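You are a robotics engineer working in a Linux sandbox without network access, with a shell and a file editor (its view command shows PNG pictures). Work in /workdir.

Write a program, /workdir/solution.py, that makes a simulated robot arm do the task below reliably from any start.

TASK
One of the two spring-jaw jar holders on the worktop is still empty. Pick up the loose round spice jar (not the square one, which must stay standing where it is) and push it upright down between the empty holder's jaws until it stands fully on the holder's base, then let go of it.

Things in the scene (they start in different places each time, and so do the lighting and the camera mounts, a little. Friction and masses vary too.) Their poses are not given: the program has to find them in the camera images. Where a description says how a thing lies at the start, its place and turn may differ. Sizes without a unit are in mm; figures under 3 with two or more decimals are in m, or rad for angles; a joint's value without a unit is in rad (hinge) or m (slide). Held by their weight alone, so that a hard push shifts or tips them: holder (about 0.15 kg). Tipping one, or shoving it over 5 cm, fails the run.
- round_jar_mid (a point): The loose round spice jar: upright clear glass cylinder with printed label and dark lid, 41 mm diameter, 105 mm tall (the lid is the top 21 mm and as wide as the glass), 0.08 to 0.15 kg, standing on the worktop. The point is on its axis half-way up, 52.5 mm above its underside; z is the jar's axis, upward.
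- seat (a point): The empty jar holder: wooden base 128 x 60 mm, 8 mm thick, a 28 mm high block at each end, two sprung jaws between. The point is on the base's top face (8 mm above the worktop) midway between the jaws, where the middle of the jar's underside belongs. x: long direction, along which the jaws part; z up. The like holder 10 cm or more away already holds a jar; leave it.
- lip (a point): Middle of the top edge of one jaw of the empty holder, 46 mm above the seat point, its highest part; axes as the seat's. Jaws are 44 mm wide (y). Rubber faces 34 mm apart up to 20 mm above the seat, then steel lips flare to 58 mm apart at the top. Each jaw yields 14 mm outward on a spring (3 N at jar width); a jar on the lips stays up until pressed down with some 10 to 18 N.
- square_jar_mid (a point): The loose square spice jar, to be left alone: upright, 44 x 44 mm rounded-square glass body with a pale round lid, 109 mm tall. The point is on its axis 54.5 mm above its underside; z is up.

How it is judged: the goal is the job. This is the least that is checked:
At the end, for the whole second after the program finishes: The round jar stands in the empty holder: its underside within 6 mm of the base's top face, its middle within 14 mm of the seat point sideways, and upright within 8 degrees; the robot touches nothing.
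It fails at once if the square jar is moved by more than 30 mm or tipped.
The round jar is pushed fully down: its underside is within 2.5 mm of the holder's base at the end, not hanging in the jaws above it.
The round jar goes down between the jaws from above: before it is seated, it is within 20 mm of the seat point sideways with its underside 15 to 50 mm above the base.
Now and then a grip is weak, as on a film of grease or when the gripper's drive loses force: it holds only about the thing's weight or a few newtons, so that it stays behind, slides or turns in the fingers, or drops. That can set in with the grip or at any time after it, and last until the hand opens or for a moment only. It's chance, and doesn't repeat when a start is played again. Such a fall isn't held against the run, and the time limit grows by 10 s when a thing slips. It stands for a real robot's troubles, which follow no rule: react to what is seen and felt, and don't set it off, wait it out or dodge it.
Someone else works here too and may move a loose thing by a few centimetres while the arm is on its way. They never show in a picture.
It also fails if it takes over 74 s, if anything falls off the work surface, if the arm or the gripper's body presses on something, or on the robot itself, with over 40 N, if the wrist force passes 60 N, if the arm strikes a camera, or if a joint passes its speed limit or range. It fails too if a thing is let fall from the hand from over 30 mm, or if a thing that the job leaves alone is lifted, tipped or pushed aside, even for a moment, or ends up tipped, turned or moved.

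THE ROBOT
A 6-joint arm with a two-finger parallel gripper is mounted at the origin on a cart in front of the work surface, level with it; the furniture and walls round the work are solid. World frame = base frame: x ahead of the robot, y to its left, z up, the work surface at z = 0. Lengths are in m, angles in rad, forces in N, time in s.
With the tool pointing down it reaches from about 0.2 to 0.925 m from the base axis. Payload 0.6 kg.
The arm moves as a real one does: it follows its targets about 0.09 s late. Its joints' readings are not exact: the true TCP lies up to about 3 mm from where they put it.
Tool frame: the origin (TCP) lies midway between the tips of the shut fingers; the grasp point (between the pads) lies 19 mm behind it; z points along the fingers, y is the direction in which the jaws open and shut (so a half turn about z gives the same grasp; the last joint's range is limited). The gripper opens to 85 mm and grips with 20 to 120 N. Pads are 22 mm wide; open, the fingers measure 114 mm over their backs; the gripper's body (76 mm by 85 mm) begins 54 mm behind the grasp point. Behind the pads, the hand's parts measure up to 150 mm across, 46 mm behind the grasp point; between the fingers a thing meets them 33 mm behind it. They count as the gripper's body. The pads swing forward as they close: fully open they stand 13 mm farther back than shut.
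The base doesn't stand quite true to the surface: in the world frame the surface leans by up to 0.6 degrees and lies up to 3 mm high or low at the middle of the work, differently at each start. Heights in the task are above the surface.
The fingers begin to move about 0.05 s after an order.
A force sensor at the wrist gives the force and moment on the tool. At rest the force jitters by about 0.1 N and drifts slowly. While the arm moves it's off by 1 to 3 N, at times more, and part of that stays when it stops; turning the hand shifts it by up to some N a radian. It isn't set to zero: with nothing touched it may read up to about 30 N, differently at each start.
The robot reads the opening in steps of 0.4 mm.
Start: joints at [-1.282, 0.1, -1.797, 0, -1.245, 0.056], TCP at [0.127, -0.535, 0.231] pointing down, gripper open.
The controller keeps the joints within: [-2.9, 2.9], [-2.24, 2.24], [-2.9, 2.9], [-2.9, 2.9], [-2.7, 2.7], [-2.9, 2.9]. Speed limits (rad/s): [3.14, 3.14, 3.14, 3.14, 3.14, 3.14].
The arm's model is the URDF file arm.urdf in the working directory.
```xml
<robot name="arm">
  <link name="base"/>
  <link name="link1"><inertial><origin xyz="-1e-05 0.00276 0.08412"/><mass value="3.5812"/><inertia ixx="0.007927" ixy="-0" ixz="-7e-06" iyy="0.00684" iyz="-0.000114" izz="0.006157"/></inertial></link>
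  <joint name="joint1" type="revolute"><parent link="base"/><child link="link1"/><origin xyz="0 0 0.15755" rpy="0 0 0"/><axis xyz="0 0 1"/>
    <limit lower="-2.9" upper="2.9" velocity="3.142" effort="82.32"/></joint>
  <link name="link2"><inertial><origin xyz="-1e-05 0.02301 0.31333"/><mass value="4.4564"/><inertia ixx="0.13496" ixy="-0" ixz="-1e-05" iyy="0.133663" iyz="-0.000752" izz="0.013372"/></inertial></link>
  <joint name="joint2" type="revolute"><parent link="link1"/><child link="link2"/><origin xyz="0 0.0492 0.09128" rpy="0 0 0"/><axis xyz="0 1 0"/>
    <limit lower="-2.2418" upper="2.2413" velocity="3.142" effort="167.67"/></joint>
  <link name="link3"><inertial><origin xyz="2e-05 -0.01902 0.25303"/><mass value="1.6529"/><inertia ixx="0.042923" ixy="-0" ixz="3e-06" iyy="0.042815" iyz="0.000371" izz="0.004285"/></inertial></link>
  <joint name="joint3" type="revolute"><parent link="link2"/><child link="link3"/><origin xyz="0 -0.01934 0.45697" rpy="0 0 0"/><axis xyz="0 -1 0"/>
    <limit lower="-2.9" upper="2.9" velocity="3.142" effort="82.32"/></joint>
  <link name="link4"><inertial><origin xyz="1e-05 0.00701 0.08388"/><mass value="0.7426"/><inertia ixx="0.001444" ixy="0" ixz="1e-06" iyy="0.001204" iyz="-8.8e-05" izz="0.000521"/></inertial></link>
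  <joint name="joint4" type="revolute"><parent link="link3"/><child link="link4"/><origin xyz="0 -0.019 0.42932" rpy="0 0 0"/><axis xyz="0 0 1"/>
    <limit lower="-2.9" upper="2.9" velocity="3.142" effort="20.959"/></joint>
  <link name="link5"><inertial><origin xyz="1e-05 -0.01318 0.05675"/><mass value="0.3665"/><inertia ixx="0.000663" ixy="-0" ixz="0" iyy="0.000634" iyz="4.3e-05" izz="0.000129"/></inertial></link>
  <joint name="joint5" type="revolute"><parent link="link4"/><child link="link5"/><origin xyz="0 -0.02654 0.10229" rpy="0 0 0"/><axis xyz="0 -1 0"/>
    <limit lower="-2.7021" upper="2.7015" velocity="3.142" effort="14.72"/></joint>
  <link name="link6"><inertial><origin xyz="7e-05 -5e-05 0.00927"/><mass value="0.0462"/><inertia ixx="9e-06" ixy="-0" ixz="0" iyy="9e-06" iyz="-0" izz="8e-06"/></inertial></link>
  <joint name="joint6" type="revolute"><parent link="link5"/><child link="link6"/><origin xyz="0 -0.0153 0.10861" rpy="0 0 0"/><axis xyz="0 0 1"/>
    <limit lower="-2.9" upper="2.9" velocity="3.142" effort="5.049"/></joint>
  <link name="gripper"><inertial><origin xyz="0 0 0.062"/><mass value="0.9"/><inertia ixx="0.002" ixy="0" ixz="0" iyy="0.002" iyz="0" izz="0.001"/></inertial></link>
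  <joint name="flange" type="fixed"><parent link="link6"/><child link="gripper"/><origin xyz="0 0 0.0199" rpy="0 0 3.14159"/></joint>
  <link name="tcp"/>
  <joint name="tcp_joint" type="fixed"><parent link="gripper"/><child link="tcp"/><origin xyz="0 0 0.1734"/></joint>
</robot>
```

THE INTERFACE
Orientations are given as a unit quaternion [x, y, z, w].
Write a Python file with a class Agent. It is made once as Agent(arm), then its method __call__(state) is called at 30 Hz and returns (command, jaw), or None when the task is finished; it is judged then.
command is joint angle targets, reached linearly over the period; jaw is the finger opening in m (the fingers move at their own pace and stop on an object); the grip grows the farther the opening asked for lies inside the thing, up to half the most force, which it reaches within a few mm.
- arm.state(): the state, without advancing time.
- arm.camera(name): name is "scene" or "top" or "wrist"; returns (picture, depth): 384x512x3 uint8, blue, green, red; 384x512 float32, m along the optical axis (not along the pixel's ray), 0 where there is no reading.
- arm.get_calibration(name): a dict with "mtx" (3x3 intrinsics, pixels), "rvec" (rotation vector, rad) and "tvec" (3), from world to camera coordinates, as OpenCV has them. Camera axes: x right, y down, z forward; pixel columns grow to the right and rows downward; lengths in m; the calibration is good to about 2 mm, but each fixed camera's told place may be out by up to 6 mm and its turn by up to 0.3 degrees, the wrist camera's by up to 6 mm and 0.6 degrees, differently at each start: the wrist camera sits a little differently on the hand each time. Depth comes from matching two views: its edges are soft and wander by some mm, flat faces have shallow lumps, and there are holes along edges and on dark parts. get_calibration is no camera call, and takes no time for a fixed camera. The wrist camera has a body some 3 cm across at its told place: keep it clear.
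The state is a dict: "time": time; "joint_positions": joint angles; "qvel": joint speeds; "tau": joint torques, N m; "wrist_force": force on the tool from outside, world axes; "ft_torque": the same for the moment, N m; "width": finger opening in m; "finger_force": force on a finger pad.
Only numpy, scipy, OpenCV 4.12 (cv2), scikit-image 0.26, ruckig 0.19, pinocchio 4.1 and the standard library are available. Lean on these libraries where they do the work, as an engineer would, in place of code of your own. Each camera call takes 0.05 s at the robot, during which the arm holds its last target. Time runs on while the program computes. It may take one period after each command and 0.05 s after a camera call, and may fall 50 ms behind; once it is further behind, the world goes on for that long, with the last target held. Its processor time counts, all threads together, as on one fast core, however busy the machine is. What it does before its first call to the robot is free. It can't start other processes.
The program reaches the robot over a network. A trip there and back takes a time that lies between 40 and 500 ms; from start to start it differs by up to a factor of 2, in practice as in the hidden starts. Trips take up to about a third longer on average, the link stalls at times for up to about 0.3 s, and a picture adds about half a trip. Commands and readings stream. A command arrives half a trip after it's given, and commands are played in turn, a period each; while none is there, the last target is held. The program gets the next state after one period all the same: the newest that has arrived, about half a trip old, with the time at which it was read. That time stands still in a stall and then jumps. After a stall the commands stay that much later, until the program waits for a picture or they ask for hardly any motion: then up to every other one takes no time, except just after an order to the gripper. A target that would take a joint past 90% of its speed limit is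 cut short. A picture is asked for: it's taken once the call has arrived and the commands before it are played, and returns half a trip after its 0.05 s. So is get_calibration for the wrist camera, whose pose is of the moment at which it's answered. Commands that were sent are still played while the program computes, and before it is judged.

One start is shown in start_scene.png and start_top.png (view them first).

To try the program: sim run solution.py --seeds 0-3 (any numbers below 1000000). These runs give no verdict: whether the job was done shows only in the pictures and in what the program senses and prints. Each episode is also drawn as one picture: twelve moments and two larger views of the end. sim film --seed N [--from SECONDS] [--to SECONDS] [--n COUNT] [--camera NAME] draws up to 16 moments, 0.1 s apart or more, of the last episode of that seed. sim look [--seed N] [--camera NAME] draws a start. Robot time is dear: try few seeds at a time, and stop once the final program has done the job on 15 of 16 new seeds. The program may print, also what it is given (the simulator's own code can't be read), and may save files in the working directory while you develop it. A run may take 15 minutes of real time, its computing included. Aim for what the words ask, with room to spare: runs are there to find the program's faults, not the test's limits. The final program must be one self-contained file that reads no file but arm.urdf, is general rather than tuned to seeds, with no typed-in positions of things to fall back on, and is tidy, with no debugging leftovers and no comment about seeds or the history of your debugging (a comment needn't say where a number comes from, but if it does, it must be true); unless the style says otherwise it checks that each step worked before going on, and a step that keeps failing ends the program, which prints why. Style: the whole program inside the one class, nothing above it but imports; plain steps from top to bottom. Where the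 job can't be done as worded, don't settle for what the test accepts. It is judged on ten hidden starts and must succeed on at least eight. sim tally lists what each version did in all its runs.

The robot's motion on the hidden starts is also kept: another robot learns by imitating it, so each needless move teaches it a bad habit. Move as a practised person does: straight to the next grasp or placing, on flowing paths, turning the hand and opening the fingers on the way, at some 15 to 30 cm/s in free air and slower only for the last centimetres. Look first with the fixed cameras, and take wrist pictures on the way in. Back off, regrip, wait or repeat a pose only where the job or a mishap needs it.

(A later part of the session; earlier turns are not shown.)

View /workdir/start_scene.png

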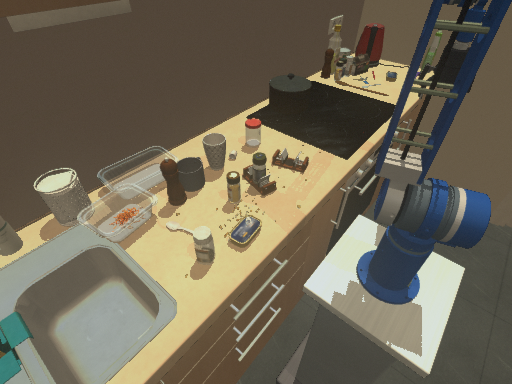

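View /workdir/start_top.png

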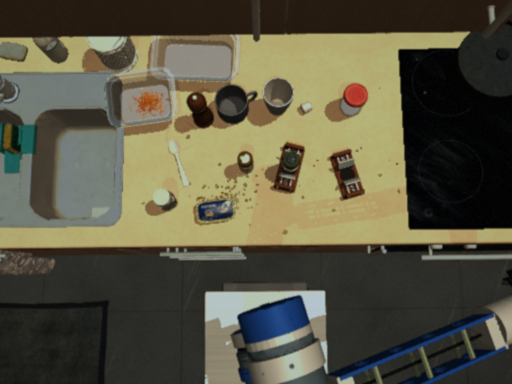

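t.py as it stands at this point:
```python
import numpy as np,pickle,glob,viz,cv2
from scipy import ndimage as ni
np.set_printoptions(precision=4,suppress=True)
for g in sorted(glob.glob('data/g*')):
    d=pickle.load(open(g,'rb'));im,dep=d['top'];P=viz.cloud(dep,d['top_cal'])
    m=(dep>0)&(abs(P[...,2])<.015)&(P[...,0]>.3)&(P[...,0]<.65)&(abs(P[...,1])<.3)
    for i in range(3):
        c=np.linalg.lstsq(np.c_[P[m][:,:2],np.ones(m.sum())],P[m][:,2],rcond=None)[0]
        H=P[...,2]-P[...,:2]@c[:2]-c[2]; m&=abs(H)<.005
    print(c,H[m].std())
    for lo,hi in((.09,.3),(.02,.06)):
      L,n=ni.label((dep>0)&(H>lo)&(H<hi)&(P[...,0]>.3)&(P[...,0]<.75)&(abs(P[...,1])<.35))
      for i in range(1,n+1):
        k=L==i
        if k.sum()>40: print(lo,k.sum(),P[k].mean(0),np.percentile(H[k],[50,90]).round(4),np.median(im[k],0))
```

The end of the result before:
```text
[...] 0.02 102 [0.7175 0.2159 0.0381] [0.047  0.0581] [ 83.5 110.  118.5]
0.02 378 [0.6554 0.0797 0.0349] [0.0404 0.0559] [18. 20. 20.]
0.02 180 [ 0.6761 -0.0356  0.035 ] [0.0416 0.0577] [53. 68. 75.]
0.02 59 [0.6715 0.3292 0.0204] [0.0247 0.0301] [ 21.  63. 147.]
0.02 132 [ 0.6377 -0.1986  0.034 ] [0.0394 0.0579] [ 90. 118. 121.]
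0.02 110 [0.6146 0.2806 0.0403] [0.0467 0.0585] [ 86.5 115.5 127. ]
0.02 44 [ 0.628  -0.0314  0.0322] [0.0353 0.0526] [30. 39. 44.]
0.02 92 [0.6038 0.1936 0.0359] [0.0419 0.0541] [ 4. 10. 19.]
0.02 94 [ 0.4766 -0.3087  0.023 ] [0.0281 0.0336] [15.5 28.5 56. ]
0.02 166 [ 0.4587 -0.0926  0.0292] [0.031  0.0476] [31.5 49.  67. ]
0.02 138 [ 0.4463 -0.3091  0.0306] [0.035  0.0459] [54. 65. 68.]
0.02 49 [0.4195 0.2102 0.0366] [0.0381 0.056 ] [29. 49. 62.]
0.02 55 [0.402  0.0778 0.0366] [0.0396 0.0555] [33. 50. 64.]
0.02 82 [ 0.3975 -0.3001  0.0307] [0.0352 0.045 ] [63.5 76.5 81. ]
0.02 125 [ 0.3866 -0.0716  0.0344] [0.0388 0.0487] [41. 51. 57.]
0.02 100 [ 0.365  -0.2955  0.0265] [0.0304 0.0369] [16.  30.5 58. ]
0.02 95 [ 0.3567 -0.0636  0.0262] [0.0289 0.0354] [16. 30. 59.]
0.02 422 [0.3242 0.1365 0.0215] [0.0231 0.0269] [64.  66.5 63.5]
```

```bash
cd /workdir; cat > ex.py <<'E'
import numpy as np, cv2, pickle, pinocchio as pin
class Agent:
    def __init__(s, arm):
        s.arm=arm; s.m=pin.buildModelFromUrdf('arm.urdf');s.D=s.m.createData();s.f=s.m.getFrameId('tcp'); s.g=s.run(); s.log=[]; s.pics=[]; s.jaw=.085
    def fk(s,q):
        pin.framesForwardKinematics(s.m,s.D,q);return s.D.oMf[s.f].copy()
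    def ik(s,T,q):
        for i in range(20):
            e=pin.log6(s.fk(q).actInv(T)).vector
            if abs(e).max()<1e-6:break
            q=q+np.linalg.solve(pin.computeFrameJacobian(s.m,s.D,q,s.f),e)
        return q
    def go(s,p,yaw,dur,lin=False):
        A=s.fk(s.q);c,n=np.cos(yaw),np.sin(yaw)
        R=np.array([[n,-c,0],[-c,-n,0],[0,0,-1.]]);w=pin.log3(A.rotation.T@R);N=int(dur*30)
        for i in range(1,N+1):
            u=i/N
            if not lin:u=u**3*(10-15*u+6*u*u)
            s.q=s.ik(pin.SE3(A.rotation@pin.exp3(w*u),A.translation+u*(np.array(p)-A.translation)),s.q);yield
    def wait(s,t):
        for i in range(int(t*30)):yield
    def pic(s,n='wrist'):
        im,dep=s.arm.camera(n);st=s.arm.state();c=s.arm.get_calibration(n);s.pics.append((n,im,dep,c,st,s.q.copy()))
        K=c['mtx'];R=cv2.Rodrigues(c['rvec'])[0];v,u=np.mgrid[:384,:512]
        return (np.stack([(u-K[0,2])/K[0,0]*dep,(v-K[1,2])/K[1,1]*dep,dep],-1)-c['tvec'])@R
    def run(s):
        s.q=s.st['joint_positions'].copy();y=.25;j=np.array([.443,.148]);h=np.array([.452,-.042])
        yield from s.go([*j,.19],y,4);P=s.pic()
        yield from s.go([*j,.14],y,.6);P=s.pic()
        k=(np.linalg.norm(P[...,:2]-j,axis=-1)<.035)&(abs(P[...,2]-.105)<.012);z=np.median(P[k][:,2]);k&=abs(P[...,2]-z)<.003;j=P[k][:,:2].mean(0);print(j,z)
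        yield from s.go([*j,.066],y,1);s.jaw=.03;yield from s.wait(1.2);s.pic()
        yield from s.go([*j,.063],y,2,True);yield from s.wait(.5)
        yield from s.go([*j,.15],y,1);s.pic()
        yield from s.go([h[0],h[1]+.05,.15],y,1);s.pic()
        yield from s.go([h[0],h[1]+.02,.14],y,.6);s.pic()
        yield from s.go([*h,.135],y,.6);s.pic();s.pic('scene');s.pic('top')
        yield from s.go([*h,.10],y,2,True)
        yield from s.go([*h,.078],y,2,True)
        yield from s.go([*h,.072],y,3,True);yield from s.wait(.5);s.pic()
        s.jaw=.085;yield from s.wait(1)
        yield from s.go([*h,.16],y,1);s.pic()
        pickle.dump((s.log,s.pics),open('data/ex.pkl','wb'))
    def __call__(s, st):
        s.st=st
        try: next(s.g)
        except StopIteration: return None
        s.log.append((st,s.fk(st['joint_positions']).translation,s.fk(s.q).translation,s.jaw))
        return s.q,s.jaw
E
sim run ex.py --seeds 0; ls pics; python3 -c "import matplotlib"
```

```text
seed 0: ran (30.95 s)
  peaks (forces smoothed over 0.04 s; joint_speed as a share of its limit): {'wrist_N': 22.79, 'joint_speed': 0.33}
  printed:
    [0.43921745 0.15144363] 0.1108594621393569
seed 0 drawn, picture: /workdir/pics/film_3_0.png
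1 run
film_3_0.png
look_1.png
look_10.png
look_11.png
look_12.png
look_13.png
look_14.png
look_2.png
look_3.png
look_4.png
look_5.png
look_6.png
look_7.png
look_8.png
look_9.png
m.png
v_g0.png
v_g1.png
w.png
Traceback (most recent call last):
  File "<string>", line 1, in <module>
    import matplotlib
ModuleNotFoundError: No module named 'matplotlib'
```

```bash
cd /workdir; cat > t.py <<'E'
import numpy as np,pickle,viz,cv2
np.set_printoptions(precision=1,suppress=True,linewidth=200)
log,pics=pickle.load(open('data/ex.pkl','rb'))
F0=log[0][0]['wrist_force']
for i,(st,p,c,j) in enumerate(log):
    if i%4==0 and i>150: print(i,'%.2f'%st['time'],p*1e3,'%.1f'%(c[2]*1e3),st['wrist_force']-F0,'%.1f %.1f'%(st['width']*1e3,st['finger_force']),j)
a=[]
for n,im,dep,c,st,q in pics:
    if n=='wrist':a.append(np.hstack([im,viz.hm(viz.cloud(dep,c),dep,-.01,.13)]))
a+=[a[0]*0]*(len(a)%2)
cv2.imwrite('pics/m.png',np.vstack([np.hstack(a[i:i+2]) for i in range(0,len(a),2)]))
E
python3 t.py
```

View /workdir/pics/m.png

View /workdir/pics/film_3_0.png

```text
152 6.32 [443.2 148.1 140. ] 103.0 [-0.4 -0.2 -0. ] 84.8 0.0 0.085
156 6.48 [443.9 148.7 134.7] 85.4 [-0.9 -0.3  0.4] 84.8 0.0 0.085
160 6.61 [442.7 149.1 121.9] 72.4 [-0.6 -0.1  0.1] 84.8 0.0 0.085
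164 6.75 [441.1 149.7 102.5] 66.6 [-0.  -0.4  0.2] 84.8 0.0 0.085
168 6.88 [439.8 150.4  84.7] 66.0 [0.5 0.1 1.3] 84.8 0.0 0.03
172 7.02 [439.1 150.9  71.8] 66.0 [-0.4 -0.1 -0.2] 84.8 0.0 0.03
176 7.12 [438.9 151.2  66.9] 66.0 [-0.5  0.2  0.2] 84.8 0.0 0.03
180 7.28 [439.2 151.5  66. ] 66.0 [-0.1  0.2 -0.4] 78.4 0.0 0.03
184 7.42 [439.3 151.5  66. ] 66.0 [-0.2  0.3 -0.2] 58.7 0.0 0.03
188 7.54 [439.3 151.5  66.1] 66.0 [-5.3 -0.5 25.2] 39.7 47.6 0.03
192 7.68 [439.6 151.6  66.3] 66.0 [0.  0.2 1.1] 39.7 61.3 0.03
196 7.82 [439.6 151.6  66.2] 66.0 [0.3 0.5 1.5] 39.7 61.3 0.03
200 7.95 [439.6 151.6  66.3] 66.0 [0.5 0.5 1.9] 39.7 61.3 0.03
204 8.07 [439.6 151.6  66.2] 66.0 [0.7 0.6 2.3] 39.7 61.3 0.03
208 8.88 [439.6 151.6  66.2] 65.8 [0.8 0.6 4.3] 39.7 61.5 0.03
212 9.04 [439.6 151.6  66.2] 65.6 [0.9 0.9 4.7] 39.7 61.5 0.03
216 9.18 [439.6 151.6  66.2] 65.4 [0.5 0.7 5.3] 39.7 61.5 0.03
220 9.29 [439.6 151.6  66.2] 65.2 [0.6 0.6 5.5] 39.7 61.7 0.03
224 9.44 [439.6 151.6  66.2] 65.0 [-0.1  0.6  7.1] 39.7 61.9 0.03
228 9.57 [439.6 151.6  66.2] 64.8 [-0.2  0.5  7.4] 39.7 62.0 0.03
232 9.72 [439.6 151.6  66.2] 64.6 [-0.8  0.3  8.5] 39.7 62.1 0.03
236 9.84 [439.7 151.6  66.2] 64.4 [-1.   0.1  9.5] 39.7 62.1 0.03
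240 9.97 [439.7 151.6  66.2] 64.2 [-1.6  0.1  9.9] 39.7 62.2 0.03
244 10.12 [439.7 151.6  66.2] 64.0 [-1.5 -0.1 11.2] 39.7 62.3 0.03
248 10.25 [439.7 151.6  66.2] 63.8 [-2.4  0.1 12.2] 39.7 62.4 0.03
252 10.38 [439.7 151.6  66.2] 63.6 [-2.9 -0.  14.2] 39.7 62.6 0.03
256 10.50 [439.7 151.6  66.2] 63.4 [-3.1  0.  15.5] 39.7 62.7 0.03
260 10.65 [439.7 151.6  66.2] 63.2 [-3.6  0.  16.9] 39.7 62.9 0.03
264 10.78 [439.7 151.6  66.2] 63.0 [-4.2 -0.1 18.8] 39.7 63.1 0.03
268 10.92 [439.7 151.6  66.2] 63.0 [-4.7 -0.4 20.5] 39.7 63.3 0.03
272 11.05 [439.8 151.6  66.2] 63.0 [-4.  -0.3 21. ] 39.7 63.4 0.03
276 11.18 [440.  151.6  66.2] 63.0 [-4.7 -0.3 22.2] 39.7 63.5 0.03
280 11.32 [440.  151.6  66.2] 63.2 [-4.9 -0.4 22.1] 39.7 63.5 0.03
284 11.44 [440.  151.6  66.2] 68.0 [-4.8 -0.4 22.2] 39.7 63.5 0.03
288 11.56 [440.  151.6  66.2] 81.3 [-4.8 -0.5 22.4] 39.7 63.5 0.03
292 11.72 [439.9 151.6  66.2] 101.1 [-3.5 -0.  17.3] 39.7 63.3 0.03
296 11.83 [438.5 151.   67.2] 122.4 [-0.4 -0.4 -2.3] 39.7 61.0 0.03
300 11.97 [436.7 150.2  79.4] 139.4 [ 0.3 -0.9 -2.4] 39.7 61.0 0.03
304 12.12 [438.3 150.9 101.9] 148.3 [ 0.4 -0.4 -1. ] 39.7 61.0 0.03
308 12.23 [438.6 151.  120.8] 150.0 [-0.2  0.4 -0.6] 39.7 61.0 0.03
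312 13.10 [439.1 151.4 149.9] 150.0 [ 0.2  0.3 -1.6] 39.7 61.0 0.03
316 13.24 [439.2 151.4 149.9] 150.0 [ 0.1  0.1 -1.3] 39.7 61.0 0.03
320 13.38 [439.2 151.4 149.9] 150.0 [ 0.2  0.4 -1.4] 39.7 61.0 0.03
324 13.52 [440.2 147.2 150.4] 150.0 [-0.8  2.3 -1.1] 39.7 61.1 0.03
328 13.65 [441.5 130.2 150.2] 150.0 [-1.1  0.9 -1.9] 39.7 61.1 0.03
332 13.78 [443.8 103.4 150.2] 150.0 [-0.3 -0.6 -0. ] 39.7 61.1 0.03
336 13.88 [445.9  79.3 150.3] 150.0 [-1.8 -1.1 -1.9] 39.7 61.1 0.03
340 14.78 [451.9   8.2 150. ] 149.9 [-0.3  0.1 -1.3] 39.7 61.1 0.03
344 14.90 [451.9   8.2 150. ] 147.9 [-0.3 -0.1 -1.3] 39.7 61.1 0.03
348 15.05 [451.9   8.2 150. ] 144.0 [-0.1 -0.  -1.3] 39.7 61.1 0.03
352 15.18 [452.1   7.9 149.9] 140.8 [-0.3  0.8 -1.3] 39.7 61.1 0.03
356 15.29 [452.8   3.9 149. ] 140.0 [-0.2  1.2 -1.5] 39.7 61.1 0.03
360 16.18 [452.  -22.2 139.9] 139.6 [-0.   0.2 -1.3] 39.7 61.1 0.03
364 16.32 [452.  -22.1 139.9] 138.0 [-0.1  0.4 -1.3] 39.7 61.1 0.03
368 16.40 [452.  -22.1 139.9] 136.0 [-0.1  0.3 -1.4] 39.7 61.1 0.03
372 16.57 [452.2 -23.8 139.8] 135.1 [-0.3  0.2 -1.3] 39.7 61.1 0.03
376 18.33 [451.9 -42.  134.9] 133.8 [-0.   0.1 -1.2] 39.7 61.1 0.03
380 18.49 [451.9 -42.  134.9] 131.5 [-0.1  0.3 -1.1] 39.7 61.1 0.03
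384 18.62 [451.9 -42.  134.9] 129.2 [-0.3  0.2 -0.9] 39.7 61.1 0.03
388 18.76 [452.5 -42.  134.5] 126.8 [-0.2  0.2 -0.8] 39.7 61.1 0.03
392 18.89 [452.3 -42.  132. ] 124.5 [ 0.3  0.2 -1.1] 39.7 61.1 0.03
396 19.02 [452.  -42.  129.4] 122.2 [-0.2 -0.3 -1.5] 39.7 61.1 0.03
400 19.16 [452. -42. 127.] 119.8 [-0.5 -0.  -1. ] 39.7 61.1 0.03
404 19.29 [452.  -42.  124.6] 117.5 [-0.5 -0.1 -1.5] 39.7 61.1 0.03
408 19.43 [452.  -42.  122.3] 115.2 [-0.1  0.3 -1.5] 39.7 61.1 0.03
412 19.56 [452.  -42.  119.9] 112.8 [ 0.3 -0.  -1.2] 39.7 61.1 0.03
416 19.67 [452. -42. 118.] 110.5 [-0.3  0.7 -1.5] 39.7 61.1 0.03
420 19.81 [452.  -42.  115.6] 108.2 [ 0.1  0.1 -1.4] 39.7 61.1 0.03
424 19.95 [452.  -42.  113.1] 105.8 [-0.3 -0.4 -0.9] 39.7 61.1 0.03
428 20.09 [452.  -42.  110.6] 103.5 [ 0.2  0.1 -1.4] 39.7 61.1 0.03
432 20.22 [452.  -42.  108.4] 101.2 [-0.5  0.  -1. ] 39.7 61.1 0.03
436 20.35 [452.  -42.  106.1] 99.3 [-0.3  0.1 -1.3] 39.7 61.1 0.03
440 20.49 [451.8 -42.  103.5] 97.8 [-1.  -0.2 -1.1] 39.7 61.1 0.03
444 20.61 [451.9 -42.  101.5] 96.3 [-0.1  0.1 -1. ] 39.7 61.1 0.03
448 20.76 [451.9 -42.   99.3] 94.9 [-0.9 -0.1  0.1] 39.7 61.0 0.03
452 20.87 [452.2 -42.   98.4] 93.4 [-0.8 -0.   1. ] 39.7 61.0 0.03
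456 21.02 [452.5 -42.   96.9] 91.9 [-0.8  0.2  1.7] 39.7 61.2 0.03
460 21.15 [452.4 -42.   95.4] 90.5 [-0.2  0.2  2. ] 39.7 61.2 0.03
464 21.28 [452.3 -42.   93.8] 89.0 [-0.4  0.7  2.5] 39.7 61.3 0.03
468 21.39 [452.3 -42.   92.6] 87.5 [-0.8  0.2  3.8] 39.7 61.4 0.03
472 21.55 [452.  -42.   90.6] 86.1 [-0.9  0.6  1.9] 39.7 61.3 0.03
476 21.68 [452.1 -42.   89.3] 84.6 [-0.4  0.2  1.8] 39.7 61.3 0.03
480 21.82 [452.1 -42.   87.7] 83.1 [0.4 0.2 2.1] 39.7 61.3 0.03
484 21.94 [452.1 -42.   86.4] 81.7 [-0.   0.5  2.7] 39.7 61.3 0.03
488 22.09 [452.1 -42.   84.7] 80.2 [-0.2  0.   2.7] 39.7 61.3 0.03
492 22.15 [452. -42.  84.] 78.7 [-0.4  0.3  2. ] 39.7 61.3 0.03
496 22.35 [452.  -42.   81.8] 77.9 [-0.3  0.7  2.2] 39.7 61.3 0.03
500 22.49 [452.  -42.   80.9] 77.6 [-0.2  0.2  2.4] 39.7 61.3 0.03
504 22.60 [452.1 -42.   80.6] 77.3 [-0.7  0.5  2.7] 39.7 61.3 0.03
508 22.73 [452.  -42.   79.1] 77.1 [-0.5  0.3  2.7] 39.7 61.3 0.03
512 22.88 [452.  -42.   77.7] 76.8 [-0.1  0.6  2.4] 39.7 61.3 0.03
516 23.02 [452.  -42.   77.3] 76.5 [-0.3  0.4  2.6] 39.7 61.3 0.03
520 23.16 [452.  -42.   77.1] 76.3 [-0.5  0.4  2.8] 39.7 61.3 0.03
524 23.28 [452.  -42.   76.8] 76.0 [-0.4  0.   2.6] 39.7 61.3 0.03
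528 23.41 [452.  -42.   76.5] 75.7 [-0.3  0.2  2.6] 39.7 61.3 0.03
532 23.56 [452.  -42.   76.2] 75.5 [0.  0.2 2.5] 39.7 61.3 0.03
536 23.67 [452. -42.  76.] 75.2 [-0.6  0.1  2.2] 39.7 61.3 0.03
540 23.81 [452.  -42.   75.7] 74.9 [-0.2  0.2  2.5] 39.7 61.3 0.03
544 23.96 [452.  -42.   75.5] 74.7 [0.2 0.3 2.4] 39.7 61.3 0.03
548 24.06 [452.  -42.   75.3] 74.4 [-0.3  0.1  2.1] 39.7 61.3 0.03
552 24.06 [452.  -42.   75.3] 74.1 [-0.3  0.1  2.1] 39.7 61.3 0.03
556 24.35 [452.  -42.   74.7] 73.9 [0.1 0.1 2.6] 39.7 61.3 0.03
560 24.49 [452.  -42.   74.7] 73.6 [-0.  -0.   2.6] 39.7 61.3 0.03
564 24.62 [452.  -42.   74.2] 73.3 [0.2 0.  2.6] 39.7 61.3 0.03
568 24.74 [452.  -42.   73.8] 73.1 [-0.5 -0.2  2.5] 39.7 61.3 0.03
572 24.88 [452.  -42.   73.6] 72.8 [-0.3  0.3  2.6] 39.7 61.3 0.03
576 25.02 [452.  -42.   73.3] 72.5 [-0.4  0.3  2.6] 39.7 61.3 0.03
580 25.15 [452.  -42.   73.1] 72.3 [-0.7  0.1  4.5] 39.7 61.5 0.03
584 25.29 [452.1 -42.   73.1] 72.0 [-1.2  0.4  7.1] 39.7 61.6 0.03
588 25.43 [452.1 -42.   73.1] 72.0 [-1.8  0.7  8.6] 39.7 61.8 0.03
592 25.54 [452.2 -42.   73.1] 72.0 [-2.1  0.9 10.7] 39.7 62.1 0.03
596 25.69 [452.2 -42.   73.1] 72.0 [-2.6  1.2 12.4] 39.7 62.3 0.03
600 25.82 [452.2 -42.   73.1] 72.0 [-2.7  1.2 12.3] 39.7 62.3 0.085
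604 26.70 [452.2 -42.   73.1] 72.0 [-2.4  1.2 12.2] 39.7 62.3 0.085
608 26.82 [452.2 -42.   73.1] 72.0 [-2.6  1.  12.2] 39.7 62.3 0.085
612 26.92 [452.2 -42.   72.5] 72.0 [0.1 0.4 0.2] 44.4 0.0 0.085
616 26.92 [452.2 -42.   72.5] 72.0 [0.1 0.4 0.2] 44.4 0.0 0.085
620 27.23 [451.4 -42.   71.2] 72.0 [-0.1  0.3 -0.2] 84.8 0.0 0.085
624 27.35 [451.4 -42.   71.2] 72.0 [ 0.1 -0.  -0.2] 84.8 0.0 0.085
628 27.49 [451.4 -42.   71.2] 72.0 [0.2 0.4 0.1] 84.8 0.0 0.085
632 27.62 [451.4 -42.   71.2] 72.8 [0.2 0.1 0.1] 84.8 0.0 0.085
636 27.77 [451.4 -42.   71.2] 79.6 [ 0.2  0.4 -0. ] 84.8 0.0 0.085
640 27.89 [451.4 -42.   71.2] 95.0 [ 0.   0.1 -0. ] 84.8 0.0 0.085
644 28.02 [451.  -42.   71.3] 116.0 [ 0.3  0.5 -0.4] 84.8 0.0 0.085
648 28.17 [450.3 -41.9  78.3] 137.0 [ 0.8  1.  -0.9] 84.8 0.0 0.085
652 28.29 [451.2 -42.   93.5] 152.4 [-1.   0.5 -0.3] 84.8 0.0 0.085
656 28.42 [451.8 -42.  113.5] 159.2 [-1.9 -0.3  1.1] 84.8 0.0 0.085
```

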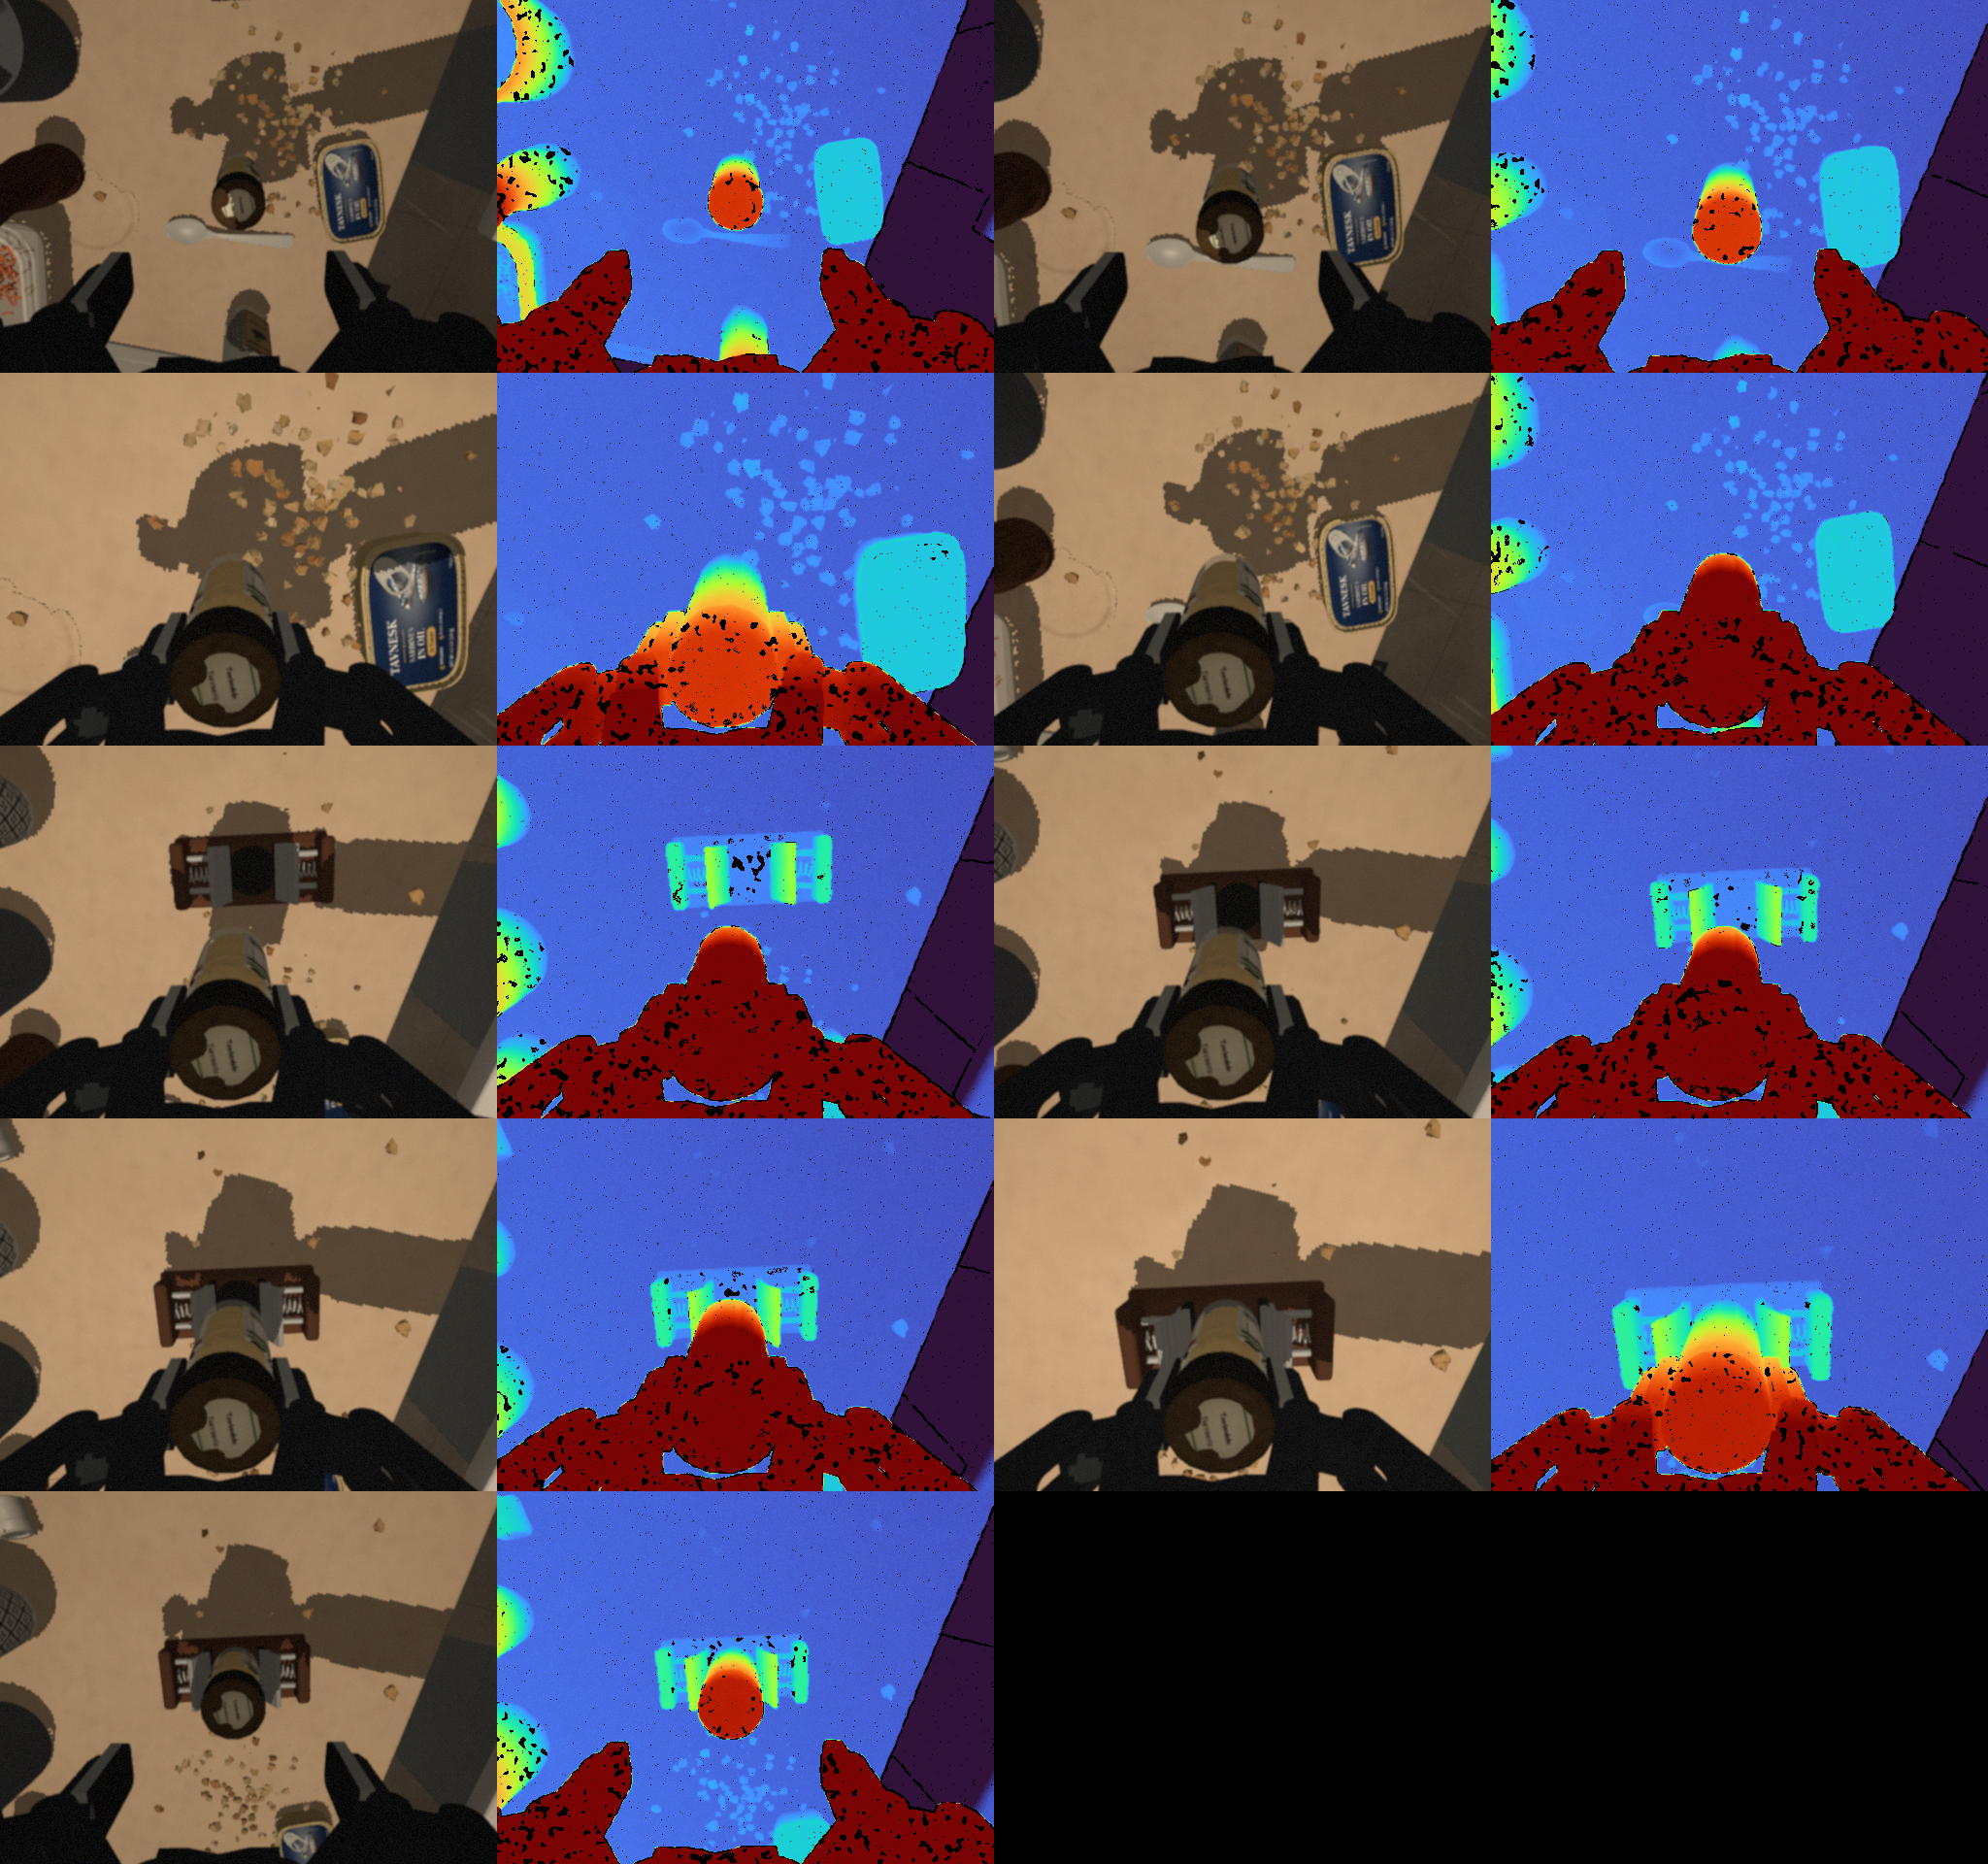

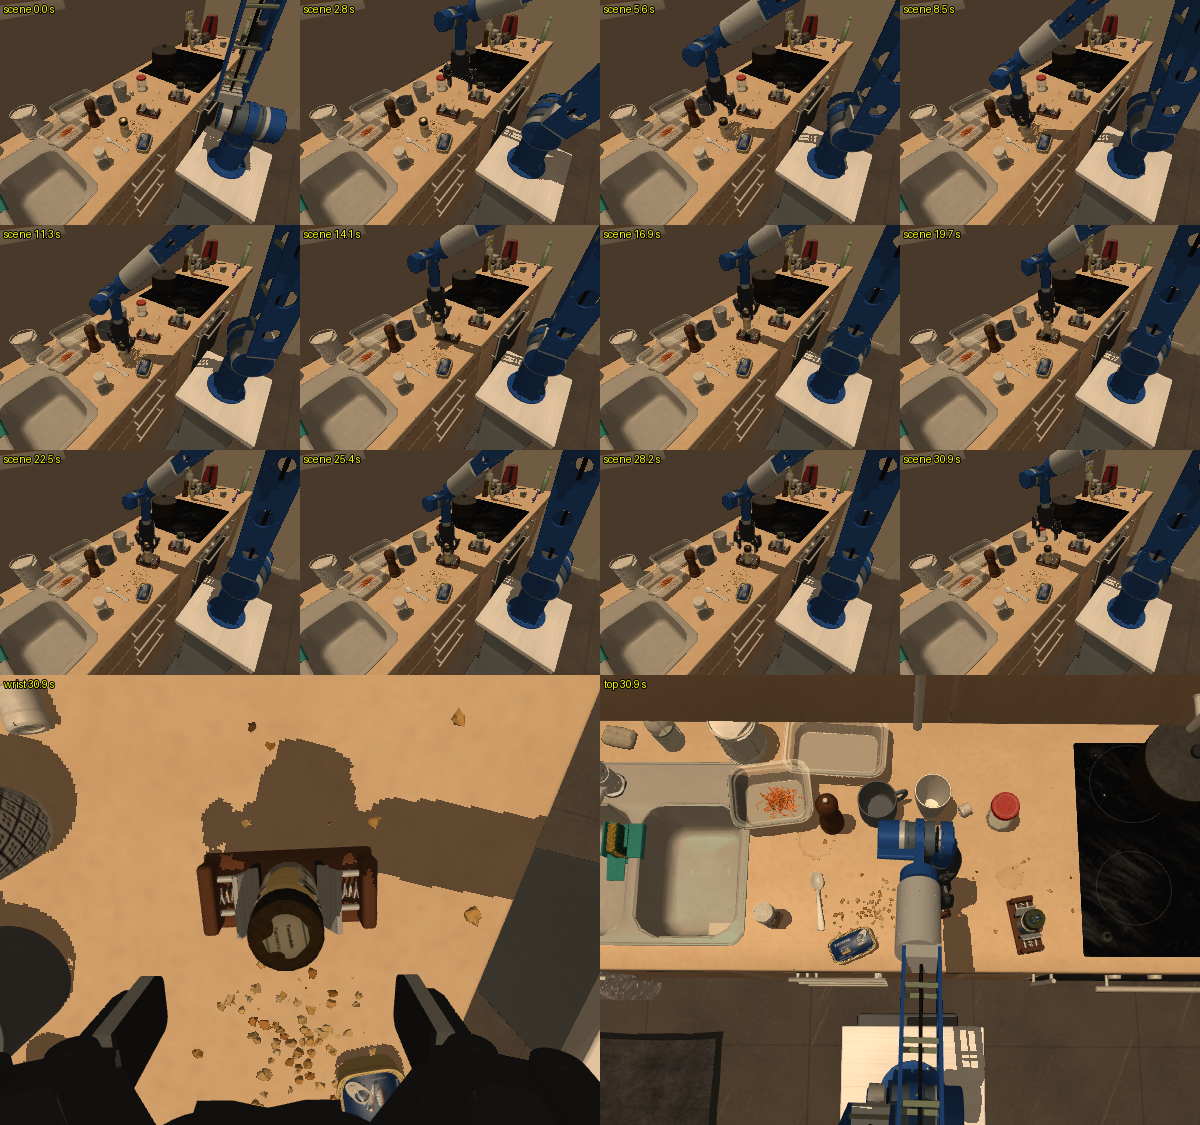

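```bash
cd /workdir; cat > t.py <<'E'
import numpy as np,pickle,viz,cv2,glob,pinocchio as pin
np.set_printoptions(precision=2,suppress=True,linewidth=200)
m=pin.buildModelFromUrdf('arm.urdf');D=m.createData();f=m.getFrameId('tcp')
def fk(q): pin.framesForwardKinematics(m,D,q);return D.oMf[f].homogeneous.copy()
log,pics=pickle.load(open('data/ex.pkl','rb'))
def sc(P,i,j,c,s=3,W=620,H=480):
    im=np.full((H,W,3),255,np.uint8)
    for k in range(-300,300,10):
        col=(160,160,160) if k%50==0 else (225,225,225)
        if k==0: col=(0,0,255)
        x=int(W/2+(k-c[0])*s);y=int(H/2-(k-c[1])*s);cv2.line(im,(x,0),(x,H),col);cv2.line(im,(0,y),(W,y),col)
    x=(W/2+(P[:,i]*1e3-c[0])*s).astype(int);y=(H/2-(P[:,j]*1e3-c[1])*s).astype(int);k=(x>=0)&(x<W)&(y>=0)&(y<H);im[y[k],x[k]]=0
    return im
def tool(p):
    n,im,dep,c,st,q=p;T=fk(st['joint_positions']);P=viz.cloud(dep,c)[dep>0];return (P-T[:3,3])@T[:3,:3]
for p in pics:
    if p[0]=='wrist':
        c=p[3];E=np.eye(4);E[:3,:3]=cv2.Rodrigues(c['rvec'])[0];E[:3,3]=c['tvec'];print((np.linalg.inv(fk(p[4]['joint_positions']))@np.linalg.inv(E))[:3,3]*1e3)
rows=[]
d=pickle.load(open('data/g1_73158.pkl','rb'))
for P in tool(pics[1]),tool(('',*d['wrist'],d['wrist_cal'],d['st'],0)):
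    P=P[P[:,2]<0];rows.append([sc(P,1,2,(0,-40),4),sc(P[P[:,2]>-.06],0,2,(0,-40),6),sc(P[P[:,2]>-.045],1,0,(0,0),5)])
P=tool(pics[3]);P=P[P[:,2]<.1];rows.append([sc(P,1,2,(0,0),3),sc(P[abs(P[:,1]-.002)<.006],0,2,(0,0),3),sc(P[P[:,2]>-.045],1,0,(0,0),5)])
n,im,dep,c,st,q=pics[4];P=viz.cloud(dep,c)[dep>0];P=P[(np.linalg.norm(P[:,:2]-[.452,-.042],axis=1)<.09)&(P[:,2]<.07)]
k=P[:,2]<.009;co=np.linalg.lstsq(np.c_[P[k,:2],np.ones(k.sum())],P[k,2],rcond=None)[0];print(co*1e3);P[:,2]-=P[:,:2]@co[:2]+co[2]
(cx,cy),(w,h),a=cv2.minAreaRect((P[P[:,2]>.02,:2]*1e3).astype('f4'));print(cx,cy,w,h,a);a=np.radians(a if w>h else a-90)
P[:,:2]=(P[:,:2]-[cx/1e3,cy/1e3])@np.array([[np.cos(a),-np.sin(a)],[np.sin(a),np.cos(a)]])
rows.append([sc(P,0,2,(0,20),4.5),sc(P,1,2,(0,20),4.5),sc(P[P[:,2]>.005],0,1,(0,0),4.5)])
cv2.imwrite('pics/m.png',np.vstack([np.hstack(r) for r in rows]))
E
python3 t.py
```

View /workdir/pics/m.png

```text
[  71.95    7.69 -143.  ]
[  72.04    7.78 -143.36]
[  72.05    7.81 -143.  ]
[  72.02    7.67 -143.13]
[  71.66    7.47 -142.89]
[  71.88    7.69 -143.  ]
[  72.04    7.77 -143.  ]
[  72.04    7.77 -143.  ]
[  72.04    7.78 -142.99]
[6.93 9.56 2.34]
441.5060729980469 -12.581558227539062 132.35940551757812 106.6102294921875 17.204910278320312
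```

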